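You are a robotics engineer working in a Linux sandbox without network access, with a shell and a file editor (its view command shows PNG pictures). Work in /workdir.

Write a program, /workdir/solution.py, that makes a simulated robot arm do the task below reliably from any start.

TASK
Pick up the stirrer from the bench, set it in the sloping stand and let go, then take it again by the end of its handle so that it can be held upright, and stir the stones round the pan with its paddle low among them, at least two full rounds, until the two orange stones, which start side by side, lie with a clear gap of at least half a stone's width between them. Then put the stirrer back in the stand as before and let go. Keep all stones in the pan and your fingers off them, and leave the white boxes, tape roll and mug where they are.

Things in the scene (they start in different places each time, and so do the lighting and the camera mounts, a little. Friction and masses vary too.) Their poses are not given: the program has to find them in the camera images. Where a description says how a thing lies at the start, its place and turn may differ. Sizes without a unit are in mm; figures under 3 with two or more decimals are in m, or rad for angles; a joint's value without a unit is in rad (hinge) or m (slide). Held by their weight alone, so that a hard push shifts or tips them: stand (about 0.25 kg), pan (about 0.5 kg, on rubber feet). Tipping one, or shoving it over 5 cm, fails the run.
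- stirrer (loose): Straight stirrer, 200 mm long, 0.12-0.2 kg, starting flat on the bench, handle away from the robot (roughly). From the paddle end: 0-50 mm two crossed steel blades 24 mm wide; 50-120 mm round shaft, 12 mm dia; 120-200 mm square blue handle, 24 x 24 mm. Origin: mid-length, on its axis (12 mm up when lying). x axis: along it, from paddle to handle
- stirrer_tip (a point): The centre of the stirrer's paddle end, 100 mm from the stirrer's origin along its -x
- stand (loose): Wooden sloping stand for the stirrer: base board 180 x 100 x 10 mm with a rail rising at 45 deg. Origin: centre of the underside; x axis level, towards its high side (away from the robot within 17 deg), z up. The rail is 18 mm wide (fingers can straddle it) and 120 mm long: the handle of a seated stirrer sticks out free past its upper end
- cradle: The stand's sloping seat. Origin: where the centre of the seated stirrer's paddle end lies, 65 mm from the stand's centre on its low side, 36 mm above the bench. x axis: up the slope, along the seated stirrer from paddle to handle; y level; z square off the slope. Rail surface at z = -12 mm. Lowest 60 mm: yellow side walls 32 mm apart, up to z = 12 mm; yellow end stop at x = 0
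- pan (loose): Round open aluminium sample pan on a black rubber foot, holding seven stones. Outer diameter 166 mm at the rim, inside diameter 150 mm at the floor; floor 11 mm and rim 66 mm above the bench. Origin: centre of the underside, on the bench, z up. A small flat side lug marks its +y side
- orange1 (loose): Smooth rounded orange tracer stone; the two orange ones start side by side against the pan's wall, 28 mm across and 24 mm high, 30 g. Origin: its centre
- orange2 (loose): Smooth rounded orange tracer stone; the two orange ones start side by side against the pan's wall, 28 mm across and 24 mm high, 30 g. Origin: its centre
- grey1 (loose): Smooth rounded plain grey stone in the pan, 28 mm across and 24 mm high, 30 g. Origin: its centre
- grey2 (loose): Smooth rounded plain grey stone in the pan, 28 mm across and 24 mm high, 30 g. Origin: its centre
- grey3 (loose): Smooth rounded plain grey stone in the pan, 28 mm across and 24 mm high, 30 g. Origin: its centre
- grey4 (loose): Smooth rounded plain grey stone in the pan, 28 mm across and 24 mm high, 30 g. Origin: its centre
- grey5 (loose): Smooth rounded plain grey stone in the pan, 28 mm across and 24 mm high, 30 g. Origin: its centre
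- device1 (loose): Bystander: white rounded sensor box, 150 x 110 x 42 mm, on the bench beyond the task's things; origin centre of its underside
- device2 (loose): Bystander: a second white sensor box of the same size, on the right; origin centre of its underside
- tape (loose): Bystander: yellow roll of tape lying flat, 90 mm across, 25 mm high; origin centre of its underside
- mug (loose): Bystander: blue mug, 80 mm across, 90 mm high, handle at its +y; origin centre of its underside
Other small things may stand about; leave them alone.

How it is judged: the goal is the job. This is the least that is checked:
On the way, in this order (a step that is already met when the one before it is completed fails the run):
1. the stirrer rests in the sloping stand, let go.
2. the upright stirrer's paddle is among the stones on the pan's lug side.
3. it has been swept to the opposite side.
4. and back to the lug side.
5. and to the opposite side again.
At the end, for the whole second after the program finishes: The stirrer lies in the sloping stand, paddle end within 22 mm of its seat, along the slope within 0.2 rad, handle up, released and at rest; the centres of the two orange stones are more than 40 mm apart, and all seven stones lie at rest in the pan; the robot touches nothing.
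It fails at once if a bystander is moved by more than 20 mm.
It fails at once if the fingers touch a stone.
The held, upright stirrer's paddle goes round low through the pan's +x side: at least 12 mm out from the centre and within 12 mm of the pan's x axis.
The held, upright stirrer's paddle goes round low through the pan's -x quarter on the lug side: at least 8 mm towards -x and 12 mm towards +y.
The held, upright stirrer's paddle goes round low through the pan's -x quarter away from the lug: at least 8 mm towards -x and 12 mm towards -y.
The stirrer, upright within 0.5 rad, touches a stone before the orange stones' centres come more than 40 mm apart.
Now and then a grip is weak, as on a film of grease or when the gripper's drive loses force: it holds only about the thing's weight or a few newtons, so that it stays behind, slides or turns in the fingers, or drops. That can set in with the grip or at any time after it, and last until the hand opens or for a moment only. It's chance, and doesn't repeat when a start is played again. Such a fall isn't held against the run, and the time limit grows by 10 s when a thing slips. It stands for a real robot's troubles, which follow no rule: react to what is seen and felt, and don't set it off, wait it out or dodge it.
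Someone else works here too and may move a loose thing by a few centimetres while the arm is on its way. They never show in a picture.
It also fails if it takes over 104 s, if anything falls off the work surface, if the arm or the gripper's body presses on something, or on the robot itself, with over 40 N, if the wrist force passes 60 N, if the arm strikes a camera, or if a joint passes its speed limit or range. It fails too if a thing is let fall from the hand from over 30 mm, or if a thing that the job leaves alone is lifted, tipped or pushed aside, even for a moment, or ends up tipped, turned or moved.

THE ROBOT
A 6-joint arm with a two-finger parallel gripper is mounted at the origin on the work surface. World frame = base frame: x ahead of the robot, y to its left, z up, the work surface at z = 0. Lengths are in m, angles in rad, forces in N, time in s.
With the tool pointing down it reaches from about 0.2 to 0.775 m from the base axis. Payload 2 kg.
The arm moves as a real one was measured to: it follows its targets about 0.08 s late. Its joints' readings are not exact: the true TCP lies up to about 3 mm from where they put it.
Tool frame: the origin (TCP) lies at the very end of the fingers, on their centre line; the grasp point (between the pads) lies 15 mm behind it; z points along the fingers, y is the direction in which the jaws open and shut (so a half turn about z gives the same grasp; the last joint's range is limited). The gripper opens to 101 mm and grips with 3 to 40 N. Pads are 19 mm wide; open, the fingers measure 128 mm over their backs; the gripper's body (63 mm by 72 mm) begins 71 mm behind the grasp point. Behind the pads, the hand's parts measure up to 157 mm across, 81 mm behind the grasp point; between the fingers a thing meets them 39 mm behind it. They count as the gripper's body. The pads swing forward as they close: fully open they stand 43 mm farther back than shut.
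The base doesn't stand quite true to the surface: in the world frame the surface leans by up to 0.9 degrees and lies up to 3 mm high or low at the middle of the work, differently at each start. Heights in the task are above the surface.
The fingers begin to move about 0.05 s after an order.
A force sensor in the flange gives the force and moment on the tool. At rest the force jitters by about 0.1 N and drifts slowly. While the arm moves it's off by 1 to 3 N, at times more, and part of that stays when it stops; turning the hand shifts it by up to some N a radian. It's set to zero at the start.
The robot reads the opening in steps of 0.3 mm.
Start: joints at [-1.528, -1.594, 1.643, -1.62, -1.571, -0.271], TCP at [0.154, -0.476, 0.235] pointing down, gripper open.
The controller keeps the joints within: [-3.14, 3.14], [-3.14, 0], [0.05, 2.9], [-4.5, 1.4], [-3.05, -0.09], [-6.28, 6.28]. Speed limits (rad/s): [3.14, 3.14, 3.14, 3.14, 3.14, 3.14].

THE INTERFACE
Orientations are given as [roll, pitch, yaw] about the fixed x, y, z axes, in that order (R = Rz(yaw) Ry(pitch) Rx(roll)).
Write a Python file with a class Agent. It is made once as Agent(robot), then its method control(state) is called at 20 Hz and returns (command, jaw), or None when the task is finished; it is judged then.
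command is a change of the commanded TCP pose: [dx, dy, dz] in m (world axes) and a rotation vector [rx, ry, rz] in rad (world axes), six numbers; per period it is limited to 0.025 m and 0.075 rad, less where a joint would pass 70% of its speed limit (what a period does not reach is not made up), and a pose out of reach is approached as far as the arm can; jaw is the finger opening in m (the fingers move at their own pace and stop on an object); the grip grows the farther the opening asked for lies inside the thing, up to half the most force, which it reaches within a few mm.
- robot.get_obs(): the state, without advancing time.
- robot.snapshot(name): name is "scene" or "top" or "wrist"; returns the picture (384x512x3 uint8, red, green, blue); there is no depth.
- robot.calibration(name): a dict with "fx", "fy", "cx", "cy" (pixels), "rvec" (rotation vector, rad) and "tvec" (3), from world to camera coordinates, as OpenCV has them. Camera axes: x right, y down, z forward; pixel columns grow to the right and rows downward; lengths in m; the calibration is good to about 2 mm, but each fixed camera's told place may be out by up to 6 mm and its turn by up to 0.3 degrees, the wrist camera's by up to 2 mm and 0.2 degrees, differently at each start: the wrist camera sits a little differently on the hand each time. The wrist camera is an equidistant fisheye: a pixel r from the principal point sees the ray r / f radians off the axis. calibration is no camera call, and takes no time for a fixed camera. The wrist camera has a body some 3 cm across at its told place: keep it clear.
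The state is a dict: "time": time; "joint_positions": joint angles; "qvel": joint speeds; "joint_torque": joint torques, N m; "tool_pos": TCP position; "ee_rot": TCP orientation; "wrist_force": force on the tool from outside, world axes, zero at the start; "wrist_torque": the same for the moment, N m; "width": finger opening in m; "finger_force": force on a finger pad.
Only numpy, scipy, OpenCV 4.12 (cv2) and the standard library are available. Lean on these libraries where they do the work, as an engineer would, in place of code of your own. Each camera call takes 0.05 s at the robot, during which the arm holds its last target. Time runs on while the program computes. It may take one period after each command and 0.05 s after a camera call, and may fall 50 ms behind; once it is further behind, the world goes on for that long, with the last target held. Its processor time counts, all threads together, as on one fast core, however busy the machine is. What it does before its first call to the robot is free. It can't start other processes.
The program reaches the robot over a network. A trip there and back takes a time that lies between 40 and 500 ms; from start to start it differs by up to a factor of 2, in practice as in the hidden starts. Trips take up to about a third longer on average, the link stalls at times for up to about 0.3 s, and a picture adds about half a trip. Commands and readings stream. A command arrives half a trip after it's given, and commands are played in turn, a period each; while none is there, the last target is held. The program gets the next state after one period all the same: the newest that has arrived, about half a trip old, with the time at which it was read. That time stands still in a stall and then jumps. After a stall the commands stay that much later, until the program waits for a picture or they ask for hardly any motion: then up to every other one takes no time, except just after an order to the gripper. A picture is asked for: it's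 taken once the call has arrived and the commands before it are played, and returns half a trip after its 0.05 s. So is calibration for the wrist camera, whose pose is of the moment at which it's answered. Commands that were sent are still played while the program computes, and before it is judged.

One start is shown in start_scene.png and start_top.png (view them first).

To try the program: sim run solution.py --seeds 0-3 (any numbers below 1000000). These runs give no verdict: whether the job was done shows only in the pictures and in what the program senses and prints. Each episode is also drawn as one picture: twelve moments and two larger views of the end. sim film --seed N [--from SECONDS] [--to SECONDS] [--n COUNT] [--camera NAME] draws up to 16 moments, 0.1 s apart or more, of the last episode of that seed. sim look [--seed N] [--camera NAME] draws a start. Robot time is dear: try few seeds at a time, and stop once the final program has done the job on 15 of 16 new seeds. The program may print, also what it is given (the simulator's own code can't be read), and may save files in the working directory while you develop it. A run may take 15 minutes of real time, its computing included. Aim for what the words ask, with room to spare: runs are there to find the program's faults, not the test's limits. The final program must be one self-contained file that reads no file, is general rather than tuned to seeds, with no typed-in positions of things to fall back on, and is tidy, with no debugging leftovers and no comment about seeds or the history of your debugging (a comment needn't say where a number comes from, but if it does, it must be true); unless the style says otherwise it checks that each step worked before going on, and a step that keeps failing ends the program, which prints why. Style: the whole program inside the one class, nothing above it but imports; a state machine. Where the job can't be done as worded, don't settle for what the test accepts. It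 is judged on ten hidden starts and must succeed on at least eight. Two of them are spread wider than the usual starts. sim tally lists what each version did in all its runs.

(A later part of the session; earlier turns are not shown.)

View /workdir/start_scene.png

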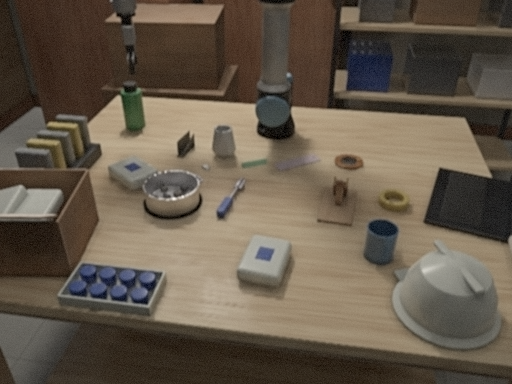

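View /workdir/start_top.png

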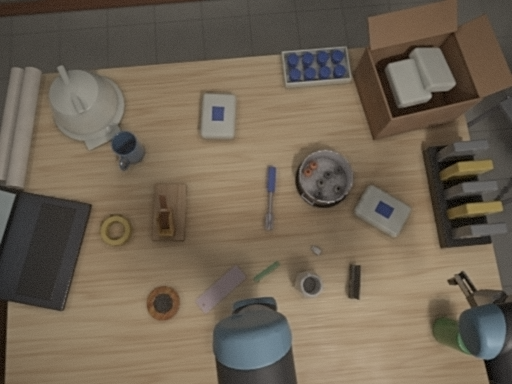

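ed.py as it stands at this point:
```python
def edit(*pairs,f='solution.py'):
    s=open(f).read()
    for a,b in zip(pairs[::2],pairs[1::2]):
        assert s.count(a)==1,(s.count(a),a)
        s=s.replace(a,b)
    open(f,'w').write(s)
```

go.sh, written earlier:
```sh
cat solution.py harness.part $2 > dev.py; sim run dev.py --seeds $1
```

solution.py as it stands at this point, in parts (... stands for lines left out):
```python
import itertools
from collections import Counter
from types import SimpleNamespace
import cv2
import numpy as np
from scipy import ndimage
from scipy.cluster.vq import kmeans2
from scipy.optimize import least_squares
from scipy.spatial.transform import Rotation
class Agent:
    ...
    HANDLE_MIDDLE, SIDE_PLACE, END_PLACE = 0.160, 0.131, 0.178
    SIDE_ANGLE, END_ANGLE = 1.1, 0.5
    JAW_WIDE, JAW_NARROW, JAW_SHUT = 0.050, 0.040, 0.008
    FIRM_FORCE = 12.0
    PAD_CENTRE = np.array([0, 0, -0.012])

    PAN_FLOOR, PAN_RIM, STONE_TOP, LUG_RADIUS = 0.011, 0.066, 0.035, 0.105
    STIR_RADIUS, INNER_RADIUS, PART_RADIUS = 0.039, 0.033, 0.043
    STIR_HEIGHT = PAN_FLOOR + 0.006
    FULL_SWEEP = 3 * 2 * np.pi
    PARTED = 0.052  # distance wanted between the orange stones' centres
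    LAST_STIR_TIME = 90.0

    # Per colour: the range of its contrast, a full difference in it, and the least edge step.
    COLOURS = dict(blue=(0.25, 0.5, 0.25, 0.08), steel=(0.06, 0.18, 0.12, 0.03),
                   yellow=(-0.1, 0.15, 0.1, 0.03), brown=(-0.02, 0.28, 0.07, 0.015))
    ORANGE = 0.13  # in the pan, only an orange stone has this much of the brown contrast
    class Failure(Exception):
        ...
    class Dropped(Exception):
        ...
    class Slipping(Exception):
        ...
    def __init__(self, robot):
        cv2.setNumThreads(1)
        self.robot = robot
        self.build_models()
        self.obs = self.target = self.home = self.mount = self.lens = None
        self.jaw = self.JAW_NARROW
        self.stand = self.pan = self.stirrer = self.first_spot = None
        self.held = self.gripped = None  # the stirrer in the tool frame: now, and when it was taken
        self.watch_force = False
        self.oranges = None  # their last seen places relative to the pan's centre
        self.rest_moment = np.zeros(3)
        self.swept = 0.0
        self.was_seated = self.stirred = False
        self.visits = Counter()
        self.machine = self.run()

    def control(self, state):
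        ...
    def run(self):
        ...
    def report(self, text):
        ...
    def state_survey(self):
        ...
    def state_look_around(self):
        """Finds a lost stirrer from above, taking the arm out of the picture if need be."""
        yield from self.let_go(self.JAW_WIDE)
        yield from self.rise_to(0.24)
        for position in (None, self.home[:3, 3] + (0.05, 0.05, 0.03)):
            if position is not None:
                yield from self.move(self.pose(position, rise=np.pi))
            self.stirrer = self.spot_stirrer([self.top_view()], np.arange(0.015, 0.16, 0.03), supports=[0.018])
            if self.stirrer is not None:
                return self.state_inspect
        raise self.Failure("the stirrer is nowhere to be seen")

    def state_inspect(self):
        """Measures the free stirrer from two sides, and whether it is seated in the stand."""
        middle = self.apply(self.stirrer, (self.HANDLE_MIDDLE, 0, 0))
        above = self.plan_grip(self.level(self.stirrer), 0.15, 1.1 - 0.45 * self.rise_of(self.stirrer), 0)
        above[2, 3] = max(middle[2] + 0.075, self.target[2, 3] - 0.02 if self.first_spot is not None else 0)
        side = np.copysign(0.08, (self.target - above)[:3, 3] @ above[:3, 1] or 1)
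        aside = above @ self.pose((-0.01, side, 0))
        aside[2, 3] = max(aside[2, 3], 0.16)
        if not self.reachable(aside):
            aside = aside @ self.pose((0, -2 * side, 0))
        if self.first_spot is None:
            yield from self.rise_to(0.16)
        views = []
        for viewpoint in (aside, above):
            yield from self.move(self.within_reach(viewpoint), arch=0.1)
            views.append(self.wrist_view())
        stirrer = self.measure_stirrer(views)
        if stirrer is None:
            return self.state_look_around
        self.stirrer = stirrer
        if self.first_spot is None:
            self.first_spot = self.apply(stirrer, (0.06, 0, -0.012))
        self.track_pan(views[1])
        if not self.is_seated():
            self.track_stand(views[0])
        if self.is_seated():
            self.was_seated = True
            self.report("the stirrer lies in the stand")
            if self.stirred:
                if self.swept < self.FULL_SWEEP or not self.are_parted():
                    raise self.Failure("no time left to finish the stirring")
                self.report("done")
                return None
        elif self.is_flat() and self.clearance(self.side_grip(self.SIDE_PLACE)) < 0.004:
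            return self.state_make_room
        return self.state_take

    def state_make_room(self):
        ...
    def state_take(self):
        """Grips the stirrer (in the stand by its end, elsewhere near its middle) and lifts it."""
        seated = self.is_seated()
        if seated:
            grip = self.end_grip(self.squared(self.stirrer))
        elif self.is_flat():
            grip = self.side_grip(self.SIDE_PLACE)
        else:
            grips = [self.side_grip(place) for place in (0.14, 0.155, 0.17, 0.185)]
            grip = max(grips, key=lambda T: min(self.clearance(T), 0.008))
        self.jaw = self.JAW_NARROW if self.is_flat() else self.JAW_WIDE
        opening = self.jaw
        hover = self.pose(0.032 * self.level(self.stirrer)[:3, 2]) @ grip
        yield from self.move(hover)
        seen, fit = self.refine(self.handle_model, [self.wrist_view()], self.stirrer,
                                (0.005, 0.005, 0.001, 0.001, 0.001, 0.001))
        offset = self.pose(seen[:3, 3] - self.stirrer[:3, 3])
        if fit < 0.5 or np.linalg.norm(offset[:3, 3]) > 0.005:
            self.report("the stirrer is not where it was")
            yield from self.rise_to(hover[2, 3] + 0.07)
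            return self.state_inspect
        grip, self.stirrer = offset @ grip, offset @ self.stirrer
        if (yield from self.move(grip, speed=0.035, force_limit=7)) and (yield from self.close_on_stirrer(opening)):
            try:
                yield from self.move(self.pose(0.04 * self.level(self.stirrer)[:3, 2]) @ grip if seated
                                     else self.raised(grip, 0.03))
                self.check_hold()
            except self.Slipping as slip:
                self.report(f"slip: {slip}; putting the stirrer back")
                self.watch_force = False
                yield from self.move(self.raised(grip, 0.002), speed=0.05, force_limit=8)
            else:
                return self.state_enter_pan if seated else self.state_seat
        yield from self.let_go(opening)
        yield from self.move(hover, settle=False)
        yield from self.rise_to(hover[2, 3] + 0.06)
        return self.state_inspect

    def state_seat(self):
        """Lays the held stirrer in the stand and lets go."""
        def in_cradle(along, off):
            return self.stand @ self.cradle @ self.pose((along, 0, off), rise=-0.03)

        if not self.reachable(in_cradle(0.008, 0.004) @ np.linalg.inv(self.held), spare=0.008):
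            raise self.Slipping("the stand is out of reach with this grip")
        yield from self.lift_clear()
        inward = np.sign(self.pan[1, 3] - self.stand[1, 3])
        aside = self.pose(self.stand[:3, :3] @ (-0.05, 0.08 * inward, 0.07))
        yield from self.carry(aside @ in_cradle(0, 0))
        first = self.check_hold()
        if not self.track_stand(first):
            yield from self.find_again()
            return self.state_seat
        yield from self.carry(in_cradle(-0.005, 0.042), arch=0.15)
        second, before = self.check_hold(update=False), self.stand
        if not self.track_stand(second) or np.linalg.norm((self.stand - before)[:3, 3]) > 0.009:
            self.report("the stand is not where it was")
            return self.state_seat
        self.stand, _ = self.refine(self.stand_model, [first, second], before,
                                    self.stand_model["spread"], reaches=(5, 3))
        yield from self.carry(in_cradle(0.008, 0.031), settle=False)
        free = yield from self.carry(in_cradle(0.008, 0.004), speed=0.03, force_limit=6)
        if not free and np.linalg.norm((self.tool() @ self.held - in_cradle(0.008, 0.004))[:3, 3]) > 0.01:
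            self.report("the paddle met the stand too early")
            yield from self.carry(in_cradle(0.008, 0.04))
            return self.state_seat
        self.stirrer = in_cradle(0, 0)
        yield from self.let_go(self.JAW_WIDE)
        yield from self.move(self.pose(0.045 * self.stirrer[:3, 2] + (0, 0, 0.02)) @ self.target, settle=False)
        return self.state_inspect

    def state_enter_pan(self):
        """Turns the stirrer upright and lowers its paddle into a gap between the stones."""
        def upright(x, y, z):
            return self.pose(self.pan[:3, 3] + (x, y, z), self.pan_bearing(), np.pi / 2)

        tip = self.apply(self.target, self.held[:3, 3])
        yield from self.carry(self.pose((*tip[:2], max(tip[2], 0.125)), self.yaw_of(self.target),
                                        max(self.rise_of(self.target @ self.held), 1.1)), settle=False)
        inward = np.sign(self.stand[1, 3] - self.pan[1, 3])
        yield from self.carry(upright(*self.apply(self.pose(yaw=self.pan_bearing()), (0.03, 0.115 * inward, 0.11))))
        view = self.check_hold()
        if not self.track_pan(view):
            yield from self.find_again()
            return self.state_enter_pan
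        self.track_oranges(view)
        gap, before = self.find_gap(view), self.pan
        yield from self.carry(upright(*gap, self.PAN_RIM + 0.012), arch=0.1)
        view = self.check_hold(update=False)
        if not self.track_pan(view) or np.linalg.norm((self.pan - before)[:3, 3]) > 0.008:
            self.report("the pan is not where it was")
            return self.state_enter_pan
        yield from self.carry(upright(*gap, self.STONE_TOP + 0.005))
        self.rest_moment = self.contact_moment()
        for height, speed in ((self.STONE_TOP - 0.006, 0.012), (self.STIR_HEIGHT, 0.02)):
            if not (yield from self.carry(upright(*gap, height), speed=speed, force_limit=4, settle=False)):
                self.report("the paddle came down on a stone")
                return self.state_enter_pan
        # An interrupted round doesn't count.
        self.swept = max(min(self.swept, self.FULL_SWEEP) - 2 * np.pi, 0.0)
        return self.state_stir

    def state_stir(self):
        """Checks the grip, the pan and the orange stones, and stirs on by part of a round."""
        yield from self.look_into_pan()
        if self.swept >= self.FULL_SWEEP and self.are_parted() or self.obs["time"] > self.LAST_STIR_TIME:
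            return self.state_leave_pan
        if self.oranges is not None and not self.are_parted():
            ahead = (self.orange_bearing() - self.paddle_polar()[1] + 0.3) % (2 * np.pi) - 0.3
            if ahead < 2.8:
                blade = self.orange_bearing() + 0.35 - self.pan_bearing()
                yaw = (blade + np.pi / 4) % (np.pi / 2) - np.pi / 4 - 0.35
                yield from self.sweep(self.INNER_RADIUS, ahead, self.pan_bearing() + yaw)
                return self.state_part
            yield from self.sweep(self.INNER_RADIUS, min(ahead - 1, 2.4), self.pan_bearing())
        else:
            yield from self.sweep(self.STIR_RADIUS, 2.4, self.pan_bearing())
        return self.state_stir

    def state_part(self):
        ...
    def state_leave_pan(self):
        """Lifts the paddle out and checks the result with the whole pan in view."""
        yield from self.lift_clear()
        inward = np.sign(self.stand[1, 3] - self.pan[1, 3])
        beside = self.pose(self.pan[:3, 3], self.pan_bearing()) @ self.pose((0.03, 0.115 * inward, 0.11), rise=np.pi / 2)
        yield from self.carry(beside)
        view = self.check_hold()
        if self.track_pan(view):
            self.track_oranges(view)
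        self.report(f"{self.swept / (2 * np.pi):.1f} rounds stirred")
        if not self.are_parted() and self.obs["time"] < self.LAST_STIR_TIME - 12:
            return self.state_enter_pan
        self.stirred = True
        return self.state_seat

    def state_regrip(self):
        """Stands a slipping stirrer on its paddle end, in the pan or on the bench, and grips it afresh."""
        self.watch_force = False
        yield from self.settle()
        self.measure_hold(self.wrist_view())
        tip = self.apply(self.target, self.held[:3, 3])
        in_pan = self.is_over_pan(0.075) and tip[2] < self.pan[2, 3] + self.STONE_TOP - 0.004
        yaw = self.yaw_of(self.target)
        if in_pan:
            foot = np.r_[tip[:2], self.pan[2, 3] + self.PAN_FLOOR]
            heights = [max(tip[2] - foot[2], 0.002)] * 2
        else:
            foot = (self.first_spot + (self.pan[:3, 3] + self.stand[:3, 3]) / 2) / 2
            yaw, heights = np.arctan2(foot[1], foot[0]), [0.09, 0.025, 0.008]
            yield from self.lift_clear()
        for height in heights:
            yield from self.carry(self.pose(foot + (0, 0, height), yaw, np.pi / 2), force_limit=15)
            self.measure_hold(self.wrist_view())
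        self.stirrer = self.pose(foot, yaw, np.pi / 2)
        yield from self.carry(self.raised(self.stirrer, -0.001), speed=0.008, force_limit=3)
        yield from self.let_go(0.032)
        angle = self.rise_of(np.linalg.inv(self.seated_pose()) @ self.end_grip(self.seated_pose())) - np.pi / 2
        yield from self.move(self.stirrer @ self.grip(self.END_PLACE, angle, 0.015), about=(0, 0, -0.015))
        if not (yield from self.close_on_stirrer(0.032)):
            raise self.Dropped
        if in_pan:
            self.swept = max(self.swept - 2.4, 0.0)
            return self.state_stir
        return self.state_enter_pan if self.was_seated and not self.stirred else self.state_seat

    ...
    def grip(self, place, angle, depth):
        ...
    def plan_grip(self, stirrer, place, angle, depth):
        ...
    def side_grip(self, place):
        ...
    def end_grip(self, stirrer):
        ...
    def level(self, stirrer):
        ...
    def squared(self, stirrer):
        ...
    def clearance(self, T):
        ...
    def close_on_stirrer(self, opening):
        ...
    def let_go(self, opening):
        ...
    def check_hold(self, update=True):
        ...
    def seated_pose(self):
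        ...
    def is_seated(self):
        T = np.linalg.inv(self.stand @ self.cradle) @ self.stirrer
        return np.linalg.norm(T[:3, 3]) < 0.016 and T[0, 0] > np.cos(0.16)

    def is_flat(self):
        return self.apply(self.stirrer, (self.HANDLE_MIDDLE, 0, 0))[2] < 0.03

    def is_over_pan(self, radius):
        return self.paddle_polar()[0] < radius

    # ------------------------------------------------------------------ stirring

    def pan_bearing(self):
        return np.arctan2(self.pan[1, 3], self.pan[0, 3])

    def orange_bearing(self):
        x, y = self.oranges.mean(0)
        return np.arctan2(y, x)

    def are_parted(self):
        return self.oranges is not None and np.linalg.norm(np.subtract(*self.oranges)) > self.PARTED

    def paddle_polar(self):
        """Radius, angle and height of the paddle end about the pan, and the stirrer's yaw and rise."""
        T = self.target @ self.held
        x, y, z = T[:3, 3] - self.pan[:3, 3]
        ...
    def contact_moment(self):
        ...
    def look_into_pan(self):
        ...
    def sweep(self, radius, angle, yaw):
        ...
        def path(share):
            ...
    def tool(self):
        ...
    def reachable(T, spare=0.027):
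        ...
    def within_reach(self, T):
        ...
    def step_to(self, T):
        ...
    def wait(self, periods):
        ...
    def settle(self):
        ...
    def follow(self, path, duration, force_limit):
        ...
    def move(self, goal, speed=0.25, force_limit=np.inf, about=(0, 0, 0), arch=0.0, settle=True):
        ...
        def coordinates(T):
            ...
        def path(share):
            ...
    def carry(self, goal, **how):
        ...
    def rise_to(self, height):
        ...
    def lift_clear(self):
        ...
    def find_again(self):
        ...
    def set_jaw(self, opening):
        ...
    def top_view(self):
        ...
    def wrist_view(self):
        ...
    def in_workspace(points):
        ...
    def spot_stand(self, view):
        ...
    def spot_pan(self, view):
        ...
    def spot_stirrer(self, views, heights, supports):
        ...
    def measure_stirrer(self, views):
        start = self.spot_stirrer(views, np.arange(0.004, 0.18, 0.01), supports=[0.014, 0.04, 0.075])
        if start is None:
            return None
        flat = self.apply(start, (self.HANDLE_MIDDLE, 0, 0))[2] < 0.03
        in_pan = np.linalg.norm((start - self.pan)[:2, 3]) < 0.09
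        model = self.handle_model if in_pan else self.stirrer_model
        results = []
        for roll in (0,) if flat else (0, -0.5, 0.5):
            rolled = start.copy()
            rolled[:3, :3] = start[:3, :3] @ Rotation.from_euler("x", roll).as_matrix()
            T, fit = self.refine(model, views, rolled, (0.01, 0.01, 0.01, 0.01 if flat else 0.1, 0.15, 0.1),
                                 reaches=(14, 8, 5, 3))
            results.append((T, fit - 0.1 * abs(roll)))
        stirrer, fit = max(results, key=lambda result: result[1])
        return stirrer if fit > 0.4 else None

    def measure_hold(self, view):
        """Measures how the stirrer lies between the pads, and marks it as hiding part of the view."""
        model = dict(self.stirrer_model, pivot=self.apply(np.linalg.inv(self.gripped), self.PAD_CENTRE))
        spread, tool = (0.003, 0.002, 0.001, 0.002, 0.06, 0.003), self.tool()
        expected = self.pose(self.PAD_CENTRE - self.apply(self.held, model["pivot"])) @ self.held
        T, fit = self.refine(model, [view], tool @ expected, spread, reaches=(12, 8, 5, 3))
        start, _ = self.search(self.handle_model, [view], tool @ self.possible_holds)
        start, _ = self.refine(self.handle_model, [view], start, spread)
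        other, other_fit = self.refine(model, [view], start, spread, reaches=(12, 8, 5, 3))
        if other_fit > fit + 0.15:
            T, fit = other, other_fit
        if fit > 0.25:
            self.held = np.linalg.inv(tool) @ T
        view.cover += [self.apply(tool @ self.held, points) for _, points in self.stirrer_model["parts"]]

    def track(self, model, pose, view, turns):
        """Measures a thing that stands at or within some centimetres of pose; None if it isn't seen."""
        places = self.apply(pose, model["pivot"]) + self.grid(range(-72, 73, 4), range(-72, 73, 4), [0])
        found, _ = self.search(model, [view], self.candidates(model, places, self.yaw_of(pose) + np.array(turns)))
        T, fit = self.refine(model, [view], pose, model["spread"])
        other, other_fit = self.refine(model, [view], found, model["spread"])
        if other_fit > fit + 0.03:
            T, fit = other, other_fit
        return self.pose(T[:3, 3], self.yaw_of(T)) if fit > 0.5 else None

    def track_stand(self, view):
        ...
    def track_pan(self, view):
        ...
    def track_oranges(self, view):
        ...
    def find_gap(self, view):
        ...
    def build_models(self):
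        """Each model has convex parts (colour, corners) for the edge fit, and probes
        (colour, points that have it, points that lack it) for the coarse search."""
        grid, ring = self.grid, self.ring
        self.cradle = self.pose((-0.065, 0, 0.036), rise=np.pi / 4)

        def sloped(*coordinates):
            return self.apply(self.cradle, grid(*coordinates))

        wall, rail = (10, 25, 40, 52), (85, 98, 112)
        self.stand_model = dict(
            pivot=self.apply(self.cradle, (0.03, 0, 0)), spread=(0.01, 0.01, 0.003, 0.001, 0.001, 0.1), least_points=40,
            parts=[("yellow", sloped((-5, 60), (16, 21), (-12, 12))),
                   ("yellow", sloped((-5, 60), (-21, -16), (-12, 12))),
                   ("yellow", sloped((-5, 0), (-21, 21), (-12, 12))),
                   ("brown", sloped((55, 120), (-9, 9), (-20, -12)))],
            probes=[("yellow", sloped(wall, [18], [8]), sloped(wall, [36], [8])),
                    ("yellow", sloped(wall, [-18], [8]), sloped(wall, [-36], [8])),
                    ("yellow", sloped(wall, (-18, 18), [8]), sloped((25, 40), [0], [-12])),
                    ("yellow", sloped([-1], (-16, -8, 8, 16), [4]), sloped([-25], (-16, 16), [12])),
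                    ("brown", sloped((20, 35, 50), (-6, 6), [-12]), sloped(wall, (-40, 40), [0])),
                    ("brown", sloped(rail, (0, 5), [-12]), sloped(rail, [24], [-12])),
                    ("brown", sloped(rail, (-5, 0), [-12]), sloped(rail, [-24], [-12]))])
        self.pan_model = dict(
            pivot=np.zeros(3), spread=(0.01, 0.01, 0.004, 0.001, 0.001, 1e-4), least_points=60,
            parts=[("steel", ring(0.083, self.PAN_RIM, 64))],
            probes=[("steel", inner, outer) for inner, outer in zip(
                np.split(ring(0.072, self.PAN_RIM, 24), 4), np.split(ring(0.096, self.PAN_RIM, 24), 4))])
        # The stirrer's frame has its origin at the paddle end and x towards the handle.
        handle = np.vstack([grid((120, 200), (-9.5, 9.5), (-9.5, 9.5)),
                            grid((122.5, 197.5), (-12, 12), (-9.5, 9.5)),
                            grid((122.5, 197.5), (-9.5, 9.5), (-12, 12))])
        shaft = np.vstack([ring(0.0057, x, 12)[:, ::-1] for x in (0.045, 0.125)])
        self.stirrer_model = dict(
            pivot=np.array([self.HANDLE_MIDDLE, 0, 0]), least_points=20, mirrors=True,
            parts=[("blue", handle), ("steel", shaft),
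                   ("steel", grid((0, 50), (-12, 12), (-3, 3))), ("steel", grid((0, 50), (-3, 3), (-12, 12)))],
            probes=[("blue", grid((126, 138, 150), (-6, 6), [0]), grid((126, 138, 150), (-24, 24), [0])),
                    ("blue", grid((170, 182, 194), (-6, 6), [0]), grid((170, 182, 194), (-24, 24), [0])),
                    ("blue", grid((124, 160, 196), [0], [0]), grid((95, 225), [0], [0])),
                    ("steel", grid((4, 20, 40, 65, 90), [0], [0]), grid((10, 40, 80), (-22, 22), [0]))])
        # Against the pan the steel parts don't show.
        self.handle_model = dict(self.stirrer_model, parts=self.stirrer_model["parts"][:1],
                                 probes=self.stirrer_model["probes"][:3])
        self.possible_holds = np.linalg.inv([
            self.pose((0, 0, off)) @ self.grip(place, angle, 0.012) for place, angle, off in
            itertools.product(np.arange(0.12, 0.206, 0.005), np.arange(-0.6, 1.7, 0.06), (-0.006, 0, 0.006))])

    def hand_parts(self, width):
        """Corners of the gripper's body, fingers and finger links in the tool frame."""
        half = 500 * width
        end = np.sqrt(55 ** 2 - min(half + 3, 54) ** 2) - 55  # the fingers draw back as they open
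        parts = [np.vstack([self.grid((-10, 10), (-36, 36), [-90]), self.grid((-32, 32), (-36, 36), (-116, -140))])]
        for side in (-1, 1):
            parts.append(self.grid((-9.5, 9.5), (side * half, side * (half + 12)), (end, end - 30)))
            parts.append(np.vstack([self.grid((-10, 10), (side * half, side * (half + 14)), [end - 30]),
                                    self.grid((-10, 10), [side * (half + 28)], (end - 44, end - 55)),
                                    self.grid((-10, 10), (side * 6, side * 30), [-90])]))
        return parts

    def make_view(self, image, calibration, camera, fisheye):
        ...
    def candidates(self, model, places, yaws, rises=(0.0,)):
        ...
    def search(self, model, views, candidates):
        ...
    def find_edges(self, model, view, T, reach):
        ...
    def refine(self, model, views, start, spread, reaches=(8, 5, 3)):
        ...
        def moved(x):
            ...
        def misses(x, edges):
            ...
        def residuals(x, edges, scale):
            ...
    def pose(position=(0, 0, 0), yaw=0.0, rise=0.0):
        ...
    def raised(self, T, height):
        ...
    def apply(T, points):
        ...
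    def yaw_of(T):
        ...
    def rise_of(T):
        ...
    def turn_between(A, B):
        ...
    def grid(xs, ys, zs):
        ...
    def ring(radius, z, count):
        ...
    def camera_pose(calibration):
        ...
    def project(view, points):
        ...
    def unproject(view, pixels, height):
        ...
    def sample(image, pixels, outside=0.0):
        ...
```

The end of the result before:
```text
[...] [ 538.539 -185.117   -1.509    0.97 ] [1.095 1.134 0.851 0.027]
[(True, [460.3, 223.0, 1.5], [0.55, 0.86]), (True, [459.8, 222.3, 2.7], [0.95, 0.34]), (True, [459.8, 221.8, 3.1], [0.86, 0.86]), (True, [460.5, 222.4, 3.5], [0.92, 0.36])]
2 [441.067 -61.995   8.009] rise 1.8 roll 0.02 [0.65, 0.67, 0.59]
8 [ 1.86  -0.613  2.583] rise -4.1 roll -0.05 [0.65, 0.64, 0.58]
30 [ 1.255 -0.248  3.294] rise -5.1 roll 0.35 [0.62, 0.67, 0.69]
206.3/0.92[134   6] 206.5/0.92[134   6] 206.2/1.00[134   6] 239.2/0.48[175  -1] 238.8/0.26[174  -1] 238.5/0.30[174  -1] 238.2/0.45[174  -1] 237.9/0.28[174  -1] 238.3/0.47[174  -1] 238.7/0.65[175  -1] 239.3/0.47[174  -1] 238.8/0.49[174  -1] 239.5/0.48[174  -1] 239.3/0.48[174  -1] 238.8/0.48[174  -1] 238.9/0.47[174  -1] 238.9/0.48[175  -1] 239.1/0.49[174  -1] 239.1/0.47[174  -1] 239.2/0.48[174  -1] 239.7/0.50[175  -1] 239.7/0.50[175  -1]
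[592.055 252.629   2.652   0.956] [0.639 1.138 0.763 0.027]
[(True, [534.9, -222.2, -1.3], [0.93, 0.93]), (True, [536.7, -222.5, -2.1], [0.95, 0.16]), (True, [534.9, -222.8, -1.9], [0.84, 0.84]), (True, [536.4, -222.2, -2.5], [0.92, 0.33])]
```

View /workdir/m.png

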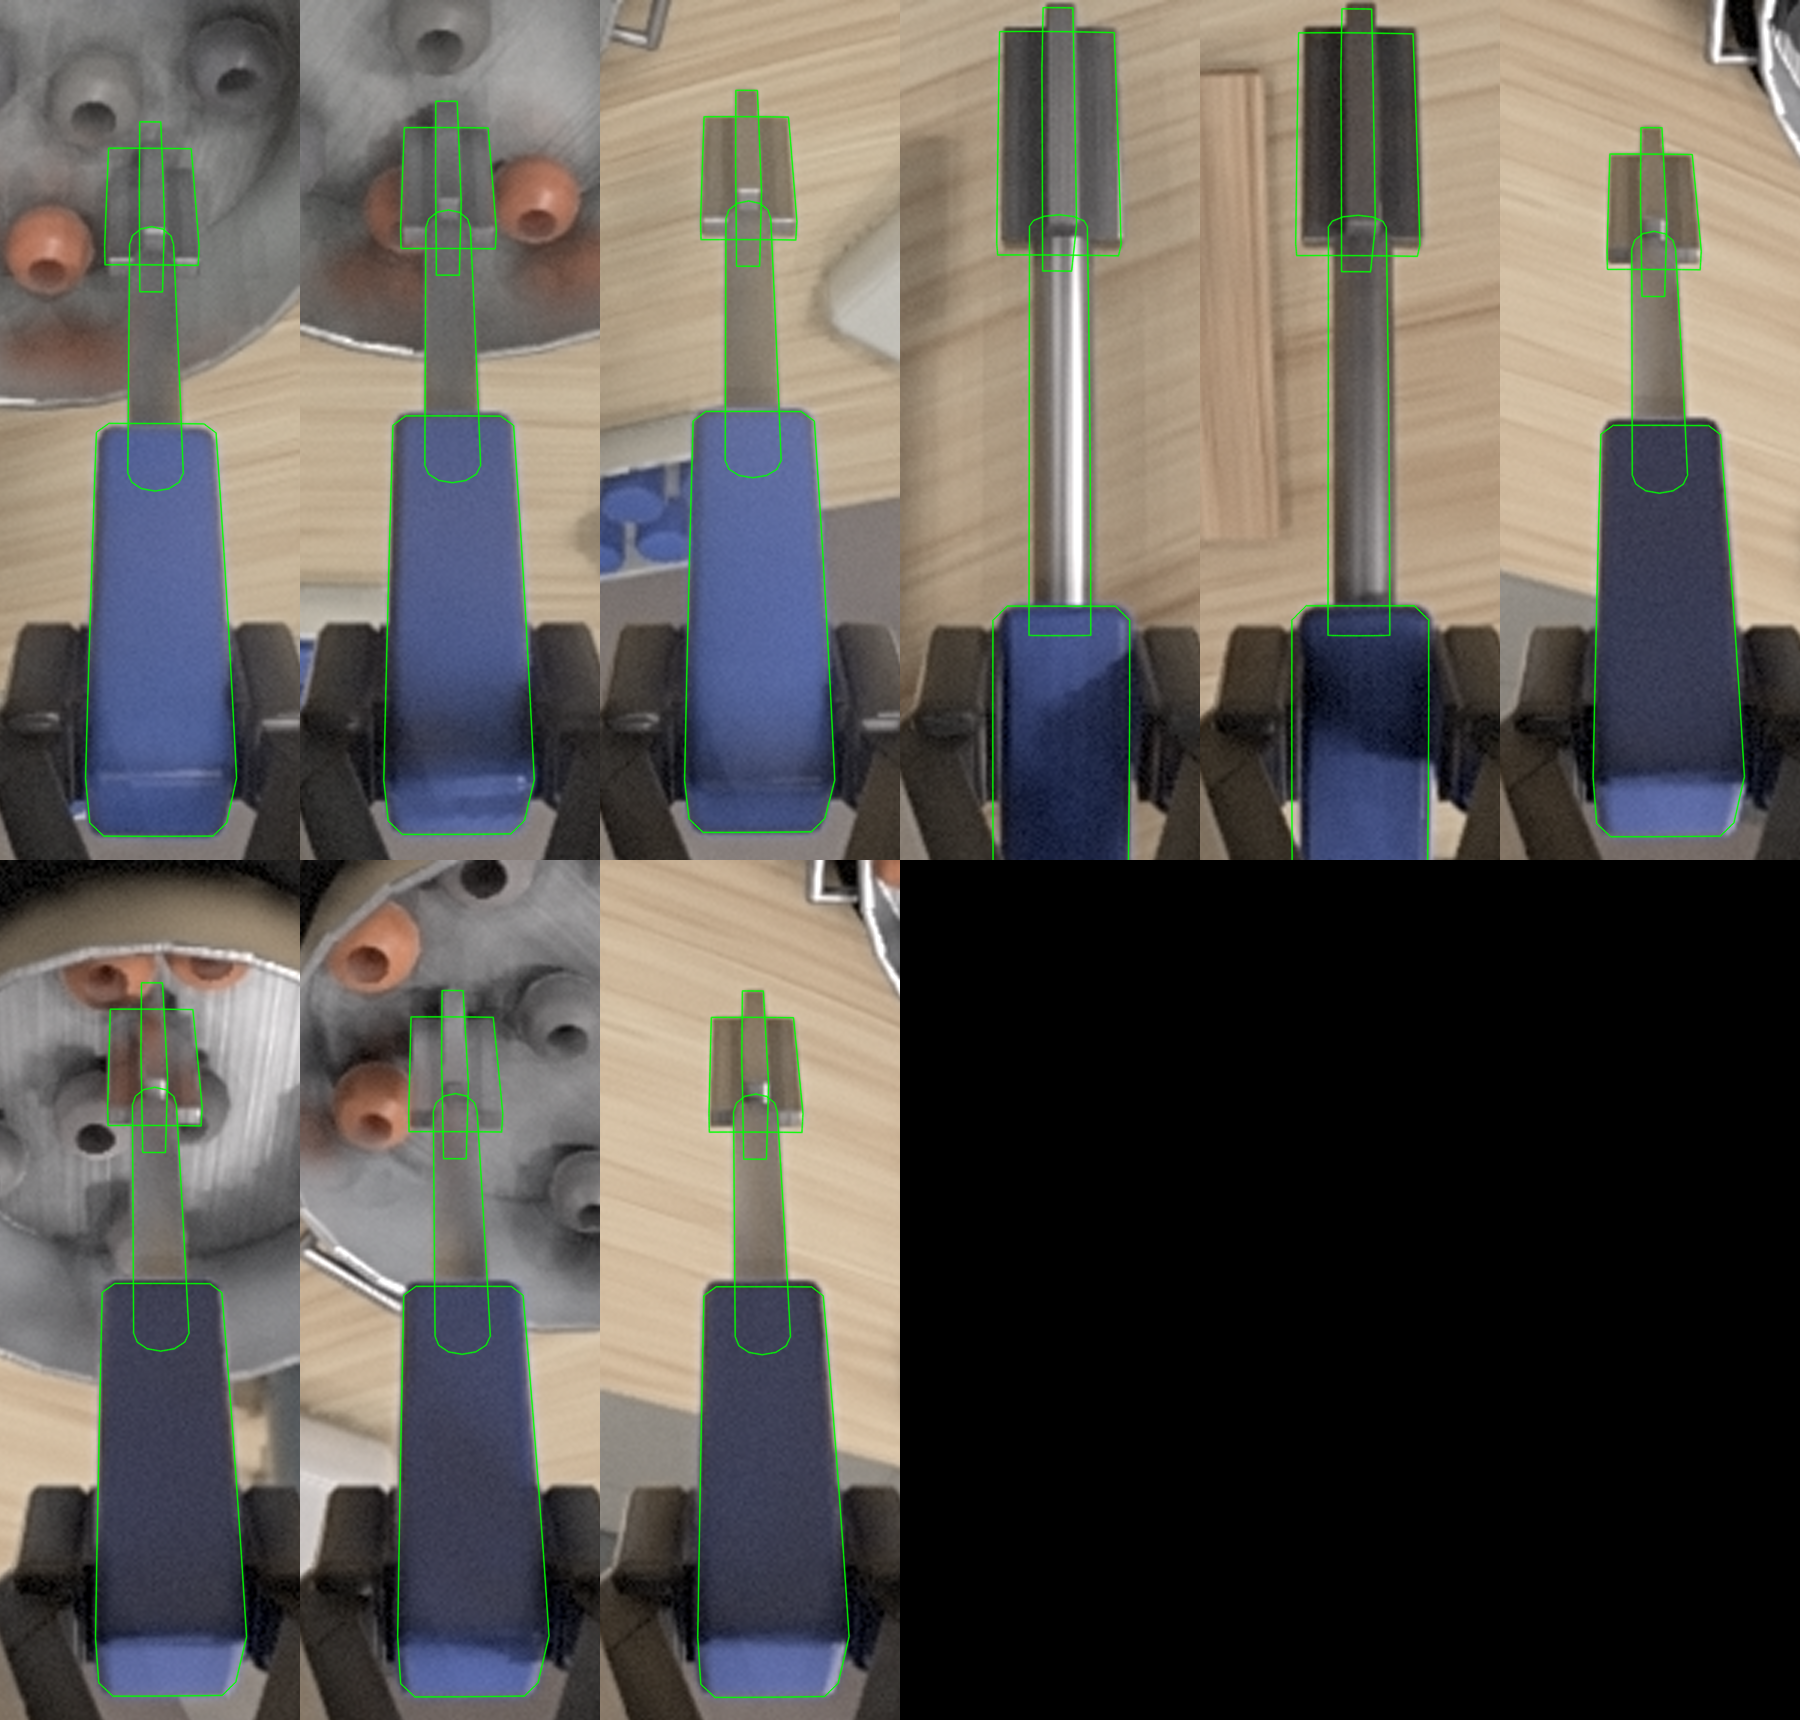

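```bash
cd /workdir; python3 - <<'E'
from ed import edit
s=open('solution.py').read()
def between(a,b): i=s.index(a); return s[i:s.index(b,i)]
edit(between('    def measure_hold','    def track(self'),'''    def measure_hold(self, view):
        """Measures how the stirrer lies between the pads, and marks it as hiding part of the view."""
        tool, handle = self.tool(), self.stirrer_model["parts"][0][1]
        # The picture rows in which the handle shows along the plane midway between the pads.
        midway = self.project(view, self.apply(tool, np.linspace((0.1, 0, -0.012), (-0.064, 0, -0.012), 330)))
        blue = ndimage.binary_opening(self.sample(view.contrast["blue"], midway) > 0.22, np.ones(15))
        rows = midway[blue, 1]

        def row_miss(holds):
            if len(rows) == 0:
                return np.zeros(len(holds))
            T = tool @ holds
            corners = self.project(view, handle @ T[:, :3, :3].transpose(0, 2, 1) + T[:, None, :3, 3])[..., 1]
            ends = np.minimum([corners.min(1), corners.max(1)], midway[-1, 1]).T
            return np.abs(ends - (rows.min(), rows.max())).max(1)

        def fitted(hold):
            model = dict(self.stirrer_model, pivot=self.apply(np.linalg.inv(hold), self.PAD_CENTRE))
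            T, fit = self.refine(model, [view], tool @ hold, (0.003, 0.002, 0.001, 0.002, 0.06, 0.003), (12, 8, 5, 3))
            hold = np.linalg.inv(tool) @ T
            return hold, fit - 0.02 * np.clip(row_miss(hold[None])[0] - 4, 0, 15)

        place = self.apply(np.linalg.inv(self.gripped), self.PAD_CENTRE)
        hold, fit = fitted(self.pose(self.PAD_CENTRE - self.apply(self.held, place)) @ self.held)
        if fit < 0.6:
            starts = np.array([holds[row_miss(holds).argmin()] for holds in self.possible_holds])
            misses = row_miss(starts)
            other, other_fit = max(map(fitted, starts[misses < misses.min() + 6]), key=lambda result: result[1])
            if other_fit > fit + 0.15:
                hold, fit = other, other_fit
        if fit > 0.25:
            self.held = hold
        view.cover += [self.apply(tool @ self.held, points) for _, points in self.stirrer_model["parts"]]

''',
between('        self.possible_holds =','    def hand_parts'),'''        self.possible_holds = np.linalg.inv([
            [self.pose((0, 0, off)) @ self.grip(place, angle, -self.PAD_CENTRE[2])
             for place in np.arange(0.12, 0.208, 0.002) for off in (0, -0.004, 0.004)]
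            for angle in np.arange(-0.7, 1.7, 0.1)])

''',
'''                    ("blue", grid((124, 160, 196), [0], [0]), grid((95, 225), [0], [0])),
''','''                    ("blue", grid([123], (-4, 4), [0]), grid([98], (-9, 9), [0])),
                    ("blue", grid((170, 197), [0], [0]), grid([225], [0], [0])),
''',
'["probes"][:3]','["probes"][:4]',
'fit - 0.1 * abs(roll)','fit - 0.25 * abs(roll)',
'return stirrer if fit > 0.4 else None','return stirrer if fit > 0.35 else None',
'if fit > 0.5 else None','if fit > model["least_fit"] else None',
'0.001, 0.1), least_points=40,','0.001, 0.1),\n            least_points=40, least_fit=0.55,',
'least_points=60,','least_points=60, least_fit=0.7,',
between('        middle = self.apply(self.stirrer, (self.HANDLE_MIDDLE','        if self.is_seated():\n            self.was'),'''        guess = self.level(self.stirrer)
        above = self.plan_grip(guess, 0.15, self.SIDE_ANGLE - 0.45 * self.rise_of(guess), 0)
        above[2, 3] = max(above[2, 3] + 0.08, 0.22 if self.lost else 0)
        aside = above @ self.pose((-0.01, np.copysign(0.08, (self.target - above)[:3, 3] @ above[:3, 1]), 0))
        aside[2, 3] = max(aside[2, 3], 0.16)
        views = []
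        for viewpoint in (aside, above):
            yield from self.move(self.within_reach(viewpoint), arch=0.12)
            views.append(self.wrist_view())
        self.stirrer = self.measure_stirrer(views)
        if self.stirrer is None:
            return self.state_look_around
        self.lost = False
        if self.stirrer[:3, 0] @ guess[:3, 0] < np.cos(0.7):
            return self.state_inspect
        if self.first_spot is None:
            self.first_spot = self.apply(self.stirrer, (0.06, 0, -0.012))
        if not self.is_seated():
            self.track_pan(views[1])
            views[0].cover += [self.apply(self.stirrer, points) for _, points in self.stirrer_model["parts"]]
            self.track_stand(views[0])
''',
'self.was_seated = self.stirred = False','self.was_seated = self.stirred = self.lost = False',
'''        yield from self.let_go(self.JAW_WIDE)
        yield from self.rise_to(0.24)''','''        self.lost = True
        yield from self.let_go(self.JAW_WIDE)
        yield from self.rise_to(0.24)''',
between('        seen, fit = self.refine(self.handle_model','            self.report("the stirrer is not where'),'''        offset = self.recheck_stirrer(self.wrist_view())
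        if offset is None:
''',
'''    def measure_hold(self, view):''','''    def recheck_stirrer(self, view):
        """The small shift that brings the stirrer's pose up to date, or None if it has been moved."""
        along = np.array([self.stirrer @ self.pose((x, 0, 0)) for x in np.arange(-0.05, 0.051, 0.01)])
        here, best = (self.search(self.handle_model, [view], poses)[1] for poses in (self.stirrer[None], along))
        seen, fit = self.refine(self.handle_model, [view], self.stirrer, (0.003, 0.005, 0.001, 0.001, 0.001, 0.001))
        shift = (seen - self.stirrer)[:3, 3]
        return self.pose(shift) if fit > 0.35 and here > 0.6 * best and np.linalg.norm(shift) < 0.006 else None

    def measure_hold(self, view):''',
'''        inward = np.sign(self.stand[1, 3] - self.pan[1, 3])
        yield from self.carry(upright(*self.apply(self.pose(yaw=self.pan_bearing()), (0.03, 0.115 * inward, 0.11))))
''','''        yield from self.move(self.pan_viewpoint(), about=self.held[:3, 3])
''',
between('''        inward = np.sign(self.stand[1, 3] - self.pan[1, 3])
        beside =''','        view = self.check_hold()'),'''        yield from self.move(self.pan_viewpoint(), about=self.held[:3, 3])
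''',
'''    def orange_bearing''','''    def pan_viewpoint(self):
        """A tool pose that shows the whole pan beside the held stirrer, as steeply as the arm can."""
        inward = np.sign(self.stand[1, 3] - self.pan[1, 3])
        for tilt in np.arange(0.25, 0.9, 0.05):
            eye = self.pose((-0.37 * np.tan(tilt - 0.17), 0.115 * inward, 0.42), rise=np.pi + tilt)
            T = self.pose(self.pan[:3, 3], self.pan_bearing()) @ eye @ self.pose(-self.mount[:3, 3])
            if self.reachable(T):
                break
        return T

    def orange_bearing''',
'FULL_SWEEP = 3 * 2 * np.pi','FULL_SWEEP = 2.75 * 2 * np.pi',
'''PARTED = 0.052  # distance wanted between the orange stones' centres''','''PARTED = 0.050  # between the orange stones' centres; half a stone's width of gap is 0.042''',
'''    def are_parted(self):
        return self.oranges is not None and np.linalg.norm(np.subtract(*self.oranges)) > self.PARTED''','''    def are_parted(self, margin=0.0):
        return self.oranges is not None and np.linalg.norm(np.subtract(*self.oranges)) > self.PARTED + margin''',
'''        if self.swept >= self.FULL_SWEEP and self.are_parted() or''','''        parted = self.are_parted(margin=0.006)
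        if self.swept >= self.FULL_SWEEP and parted or''',
'if self.oranges is not None and not self.are_parted():','if self.swept > self.FULL_SWEEP - 2 * np.pi and self.oranges is not None and not parted:',
'''
    def is_over_pan(self, radius):
        return self.paddle_polar()[0] < radius
''','','self.is_over_pan(0.075)','self.paddle_polar()[0] < 0.075',
)
edit("r=super().measure_hold(v); s._pr('held',s.held,s._f[-2:],","s._f=[]; r=super().measure_hold(v); s._pr('held',s.held,s._f,",f='harness.part')
E
python3 ev.py 9141762659 9141764049; bash go.sh 3-6 > o.txt; grep -v '^         ' o.txt | grep -v 's  stir$'
```

```text
2 [442.198  -6.743  11.425] rise 0.2 roll -0.00 [0.81]
4 [453.386  23.952  10.428] rise 0.7 roll -0.00 [0.81, 0.68]
10 [ 1.409 -0.309  3.251] rise -5.0 roll -0.02 [0.81, 0.71, 0.66]
30 [ 1.188 -1.342  3.773] rise -6.0 roll -0.01 [0.79, 0.47, 0.65]
207.1/0.68[134   6] 206.9/0.95[134   6] 207.2/0.86[134   6] 240.9/0.66[175  -1] 240.3/0.20[174  -1] 240.3/1.00[174  -1] 238.1/1.00[174  -1] 238.1/1.00[174  -1] 240.0/0.93[174  -1] 238.2/0.93[174  -1] 238.1/0.99[174  -1] 238.7/0.98[174  -1] 238.2/0.92[175  -1] 236.4/0.97[175  -1] 236.6/0.96[175  -1] 235.9/0.95[175  -1] 234.5/0.27[174  -1] 234.7/0.98[175  -1] 235.1/1.00[175  -1] 235.0/0.86[175  -1]
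[ 538.539 -185.117   -1.509    0.97 ] [1.095 1.134 0.851 0.027]
[(True, [460.3, 223.0, 1.5], [0.55, 0.86]), (True, [459.8, 222.3, 2.7], [0.95, 0.34]), (True, [459.8, 221.8, 3.1], [0.86, 0.86]), (True, [460.5, 222.4, 3.5], [0.92, 0.36])]
2 [ 116.78   358.023 -190.548] rise 44.6 roll -0.67 [0.58, 0.17, 0.15]
8 [ 1.86  -0.613  2.583] rise -4.1 roll -0.05 [0.65, 0.64, 0.58]
30 [1.517 0.194 5.051] rise -6.0 roll 0.00 [0.62, 0.67, 0.69]
206.3/0.53[134   6] 206.5/0.00[134   6] 206.2/0.93[134   6] 239.2/0.58[175  -1] 238.8/0.00[174  -1] 238.5/0.97[174  -1] 238.2/1.00[174  -1] 237.9/0.93[174  -1] 238.3/0.97[174  -1] 238.7/0.94[175  -1] 239.3/0.99[174  -1] 238.8/0.92[174  -1] 239.5/0.92[174  -1] 239.3/0.97[174  -1] 238.8/0.43[174  -1] 238.9/0.72[174  -1] 238.9/0.91[175  -1] 239.1/0.94[174  -1] 239.1/0.95[174  -1] 239.2/0.95[174  -1] 239.7/1.00[175  -1] 239.7/0.84[175  -1]
[592.055 252.629   2.652   0.956] [0.639 1.138 0.763 0.027]
[(True, [534.9, -222.2, -1.3], [0.93, 0.93]), (True, [536.7, -222.5, -2.1], [0.95, 0.16]), (True, [534.9, -222.8, -1.9], [0.84, 0.84]), (True, [536.4, -222.2, -2.5], [0.92, 0.33])]
seed 3: ran (65.23 s, 3.69 s of it while the program computed)
  peaks (forces smoothed over 0.04 s; joint_speed as a share of its limit): {'wrist_N': 4.95, 'joint_speed': 0.69}; upsets: ['stirrer was moved 25 mm at 2.6 s']
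  printed:
    data/run_9627028179.pkl
      0.0 s  survey
      0.0 s  inspect
      5.9 s  take
      9.8 s  seat
     16.6 s  inspect
     19.2 s  the stirrer lies in the stand
     19.2 s  take
     23.2 s  enter_pan
     30.9 s  orange stones 23 mm apart
     32.8 s  orange stones 30 mm apart
     34.8 s  orange stones 28 mm apart
     36.7 s  orange stones 28 mm apart
     38.6 s  orange stones 30 mm apart
     40.5 s  orange stones 34 mm apart
     41.7 s  part
     42.2 s  orange stones 37 mm apart
     45.1 s  orange stones 41 mm apart
     47.0 s  orange stones 42 mm apart
     48.9 s  orange stones 43 mm apart
     50.0 s  part
     50.4 s  orange stones 47 mm apart
     53.3 s  orange stones 86 mm apart
     53.3 s  leave_pan
     55.5 s  orange stones 82 mm apart
     55.5 s  3.2 rounds stirred
     55.5 s  seat
     61.2 s  inspect
     63.6 s  the stirrer lies in the stand
     63.6 s  done
seed 4: ran (66.24 s, 6.33 s of it while the program computed)
  peaks (forces smoothed over 0.04 s; joint_speed as a share of its limit): {'wrist_N': 4.35, 'joint_speed': 0.69}
  printed:
    data/run_9627100126.pkl
      0.0 s  survey
      0.0 s  inspect
      5.0 s  take
      7.9 s  slip: the grip feels weak; gripping again
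      9.7 s  seat
     16.0 s  inspect
     18.4 s  the stirrer lies in the stand
     18.4 s  take
     22.4 s  enter_pan
     32.0 s  orange stones 24 mm apart
     33.9 s  orange stones 22 mm apart
     38.3 s  orange stones 36 mm apart
     40.6 s  orange stones 28 mm apart
     41.6 s  part
     42.0 s  orange stones 31 mm apart
     45.3 s  orange stones 47 mm apart
     47.3 s  orange stones 51 mm apart
     49.6 s  orange stones 45 mm apart
     50.8 s  part
     51.1 s  orange stones 47 mm apart
     54.4 s  orange stones 77 mm apart
     54.4 s  leave_pan
     56.7 s  3.1 rounds stirred
     56.7 s  seat
     62.4 s  inspect
     64.7 s  the stirrer lies in the stand
     64.7 s  done
seed 5: stopped at 17.67 s: the arm or the gripper's body pressed on something with over 40 N (17.67 s, 1.57 s of it while the program computed)
  peaks (forces smoothed over 0.04 s; joint_speed as a share of its limit): {'wrist_N': 5.03, 'joint_speed': 0.69}
  printed:
    data/run_9626920857.pkl
      0.0 s  survey
      0.0 s  inspect
      5.2 s  take
      9.0 s  seat
     11.5 s  slip: turned by 0.21 rad, slid by 10 mm
     11.5 s  regrip
seed 6: ran (58.54 s, 2.85 s of it while the program computed)
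  peaks (forces smoothed over 0.04 s; joint_speed as a share of its limit): {'wrist_N': 3.95, 'joint_speed': 0.66}
  printed:
    data/run_9627207110.pkl
      0.0 s  survey
      0.0 s  inspect
      5.1 s  take
      8.8 s  seat
     15.0 s  inspect
     17.5 s  the stirrer lies in the stand
     17.5 s  take
     21.4 s  enter_pan
     28.5 s  orange stones 29 mm apart
     30.4 s  orange stones 30 mm apart
     32.3 s  orange stones 27 mm apart
     34.2 s  orange stones 29 mm apart
     36.0 s  orange stones 28 mm apart
     39.5 s  part
     39.9 s  orange stones 37 mm apart
     42.8 s  orange stones 73 mm apart
     44.9 s  orange stones 63 mm apart
     46.8 s  orange stones 73 mm apart
     46.8 s  leave_pan
     48.9 s  orange stones 71 mm apart
     48.9 s  2.8 rounds stirred
     48.9 s  seat
     54.6 s  inspect
     56.9 s  the stirrer lies in the stand
     56.9 s  done
seed 3 drawn, picture: /workdir/pics/film_9_3.png
seed 4 drawn, picture: /workdir/pics/film_9_4.png
seed 5 drawn, picture: /workdir/pics/film_9_5.png
seed 6 drawn, picture: /workdir/pics/film_9_6.png
4 run
```

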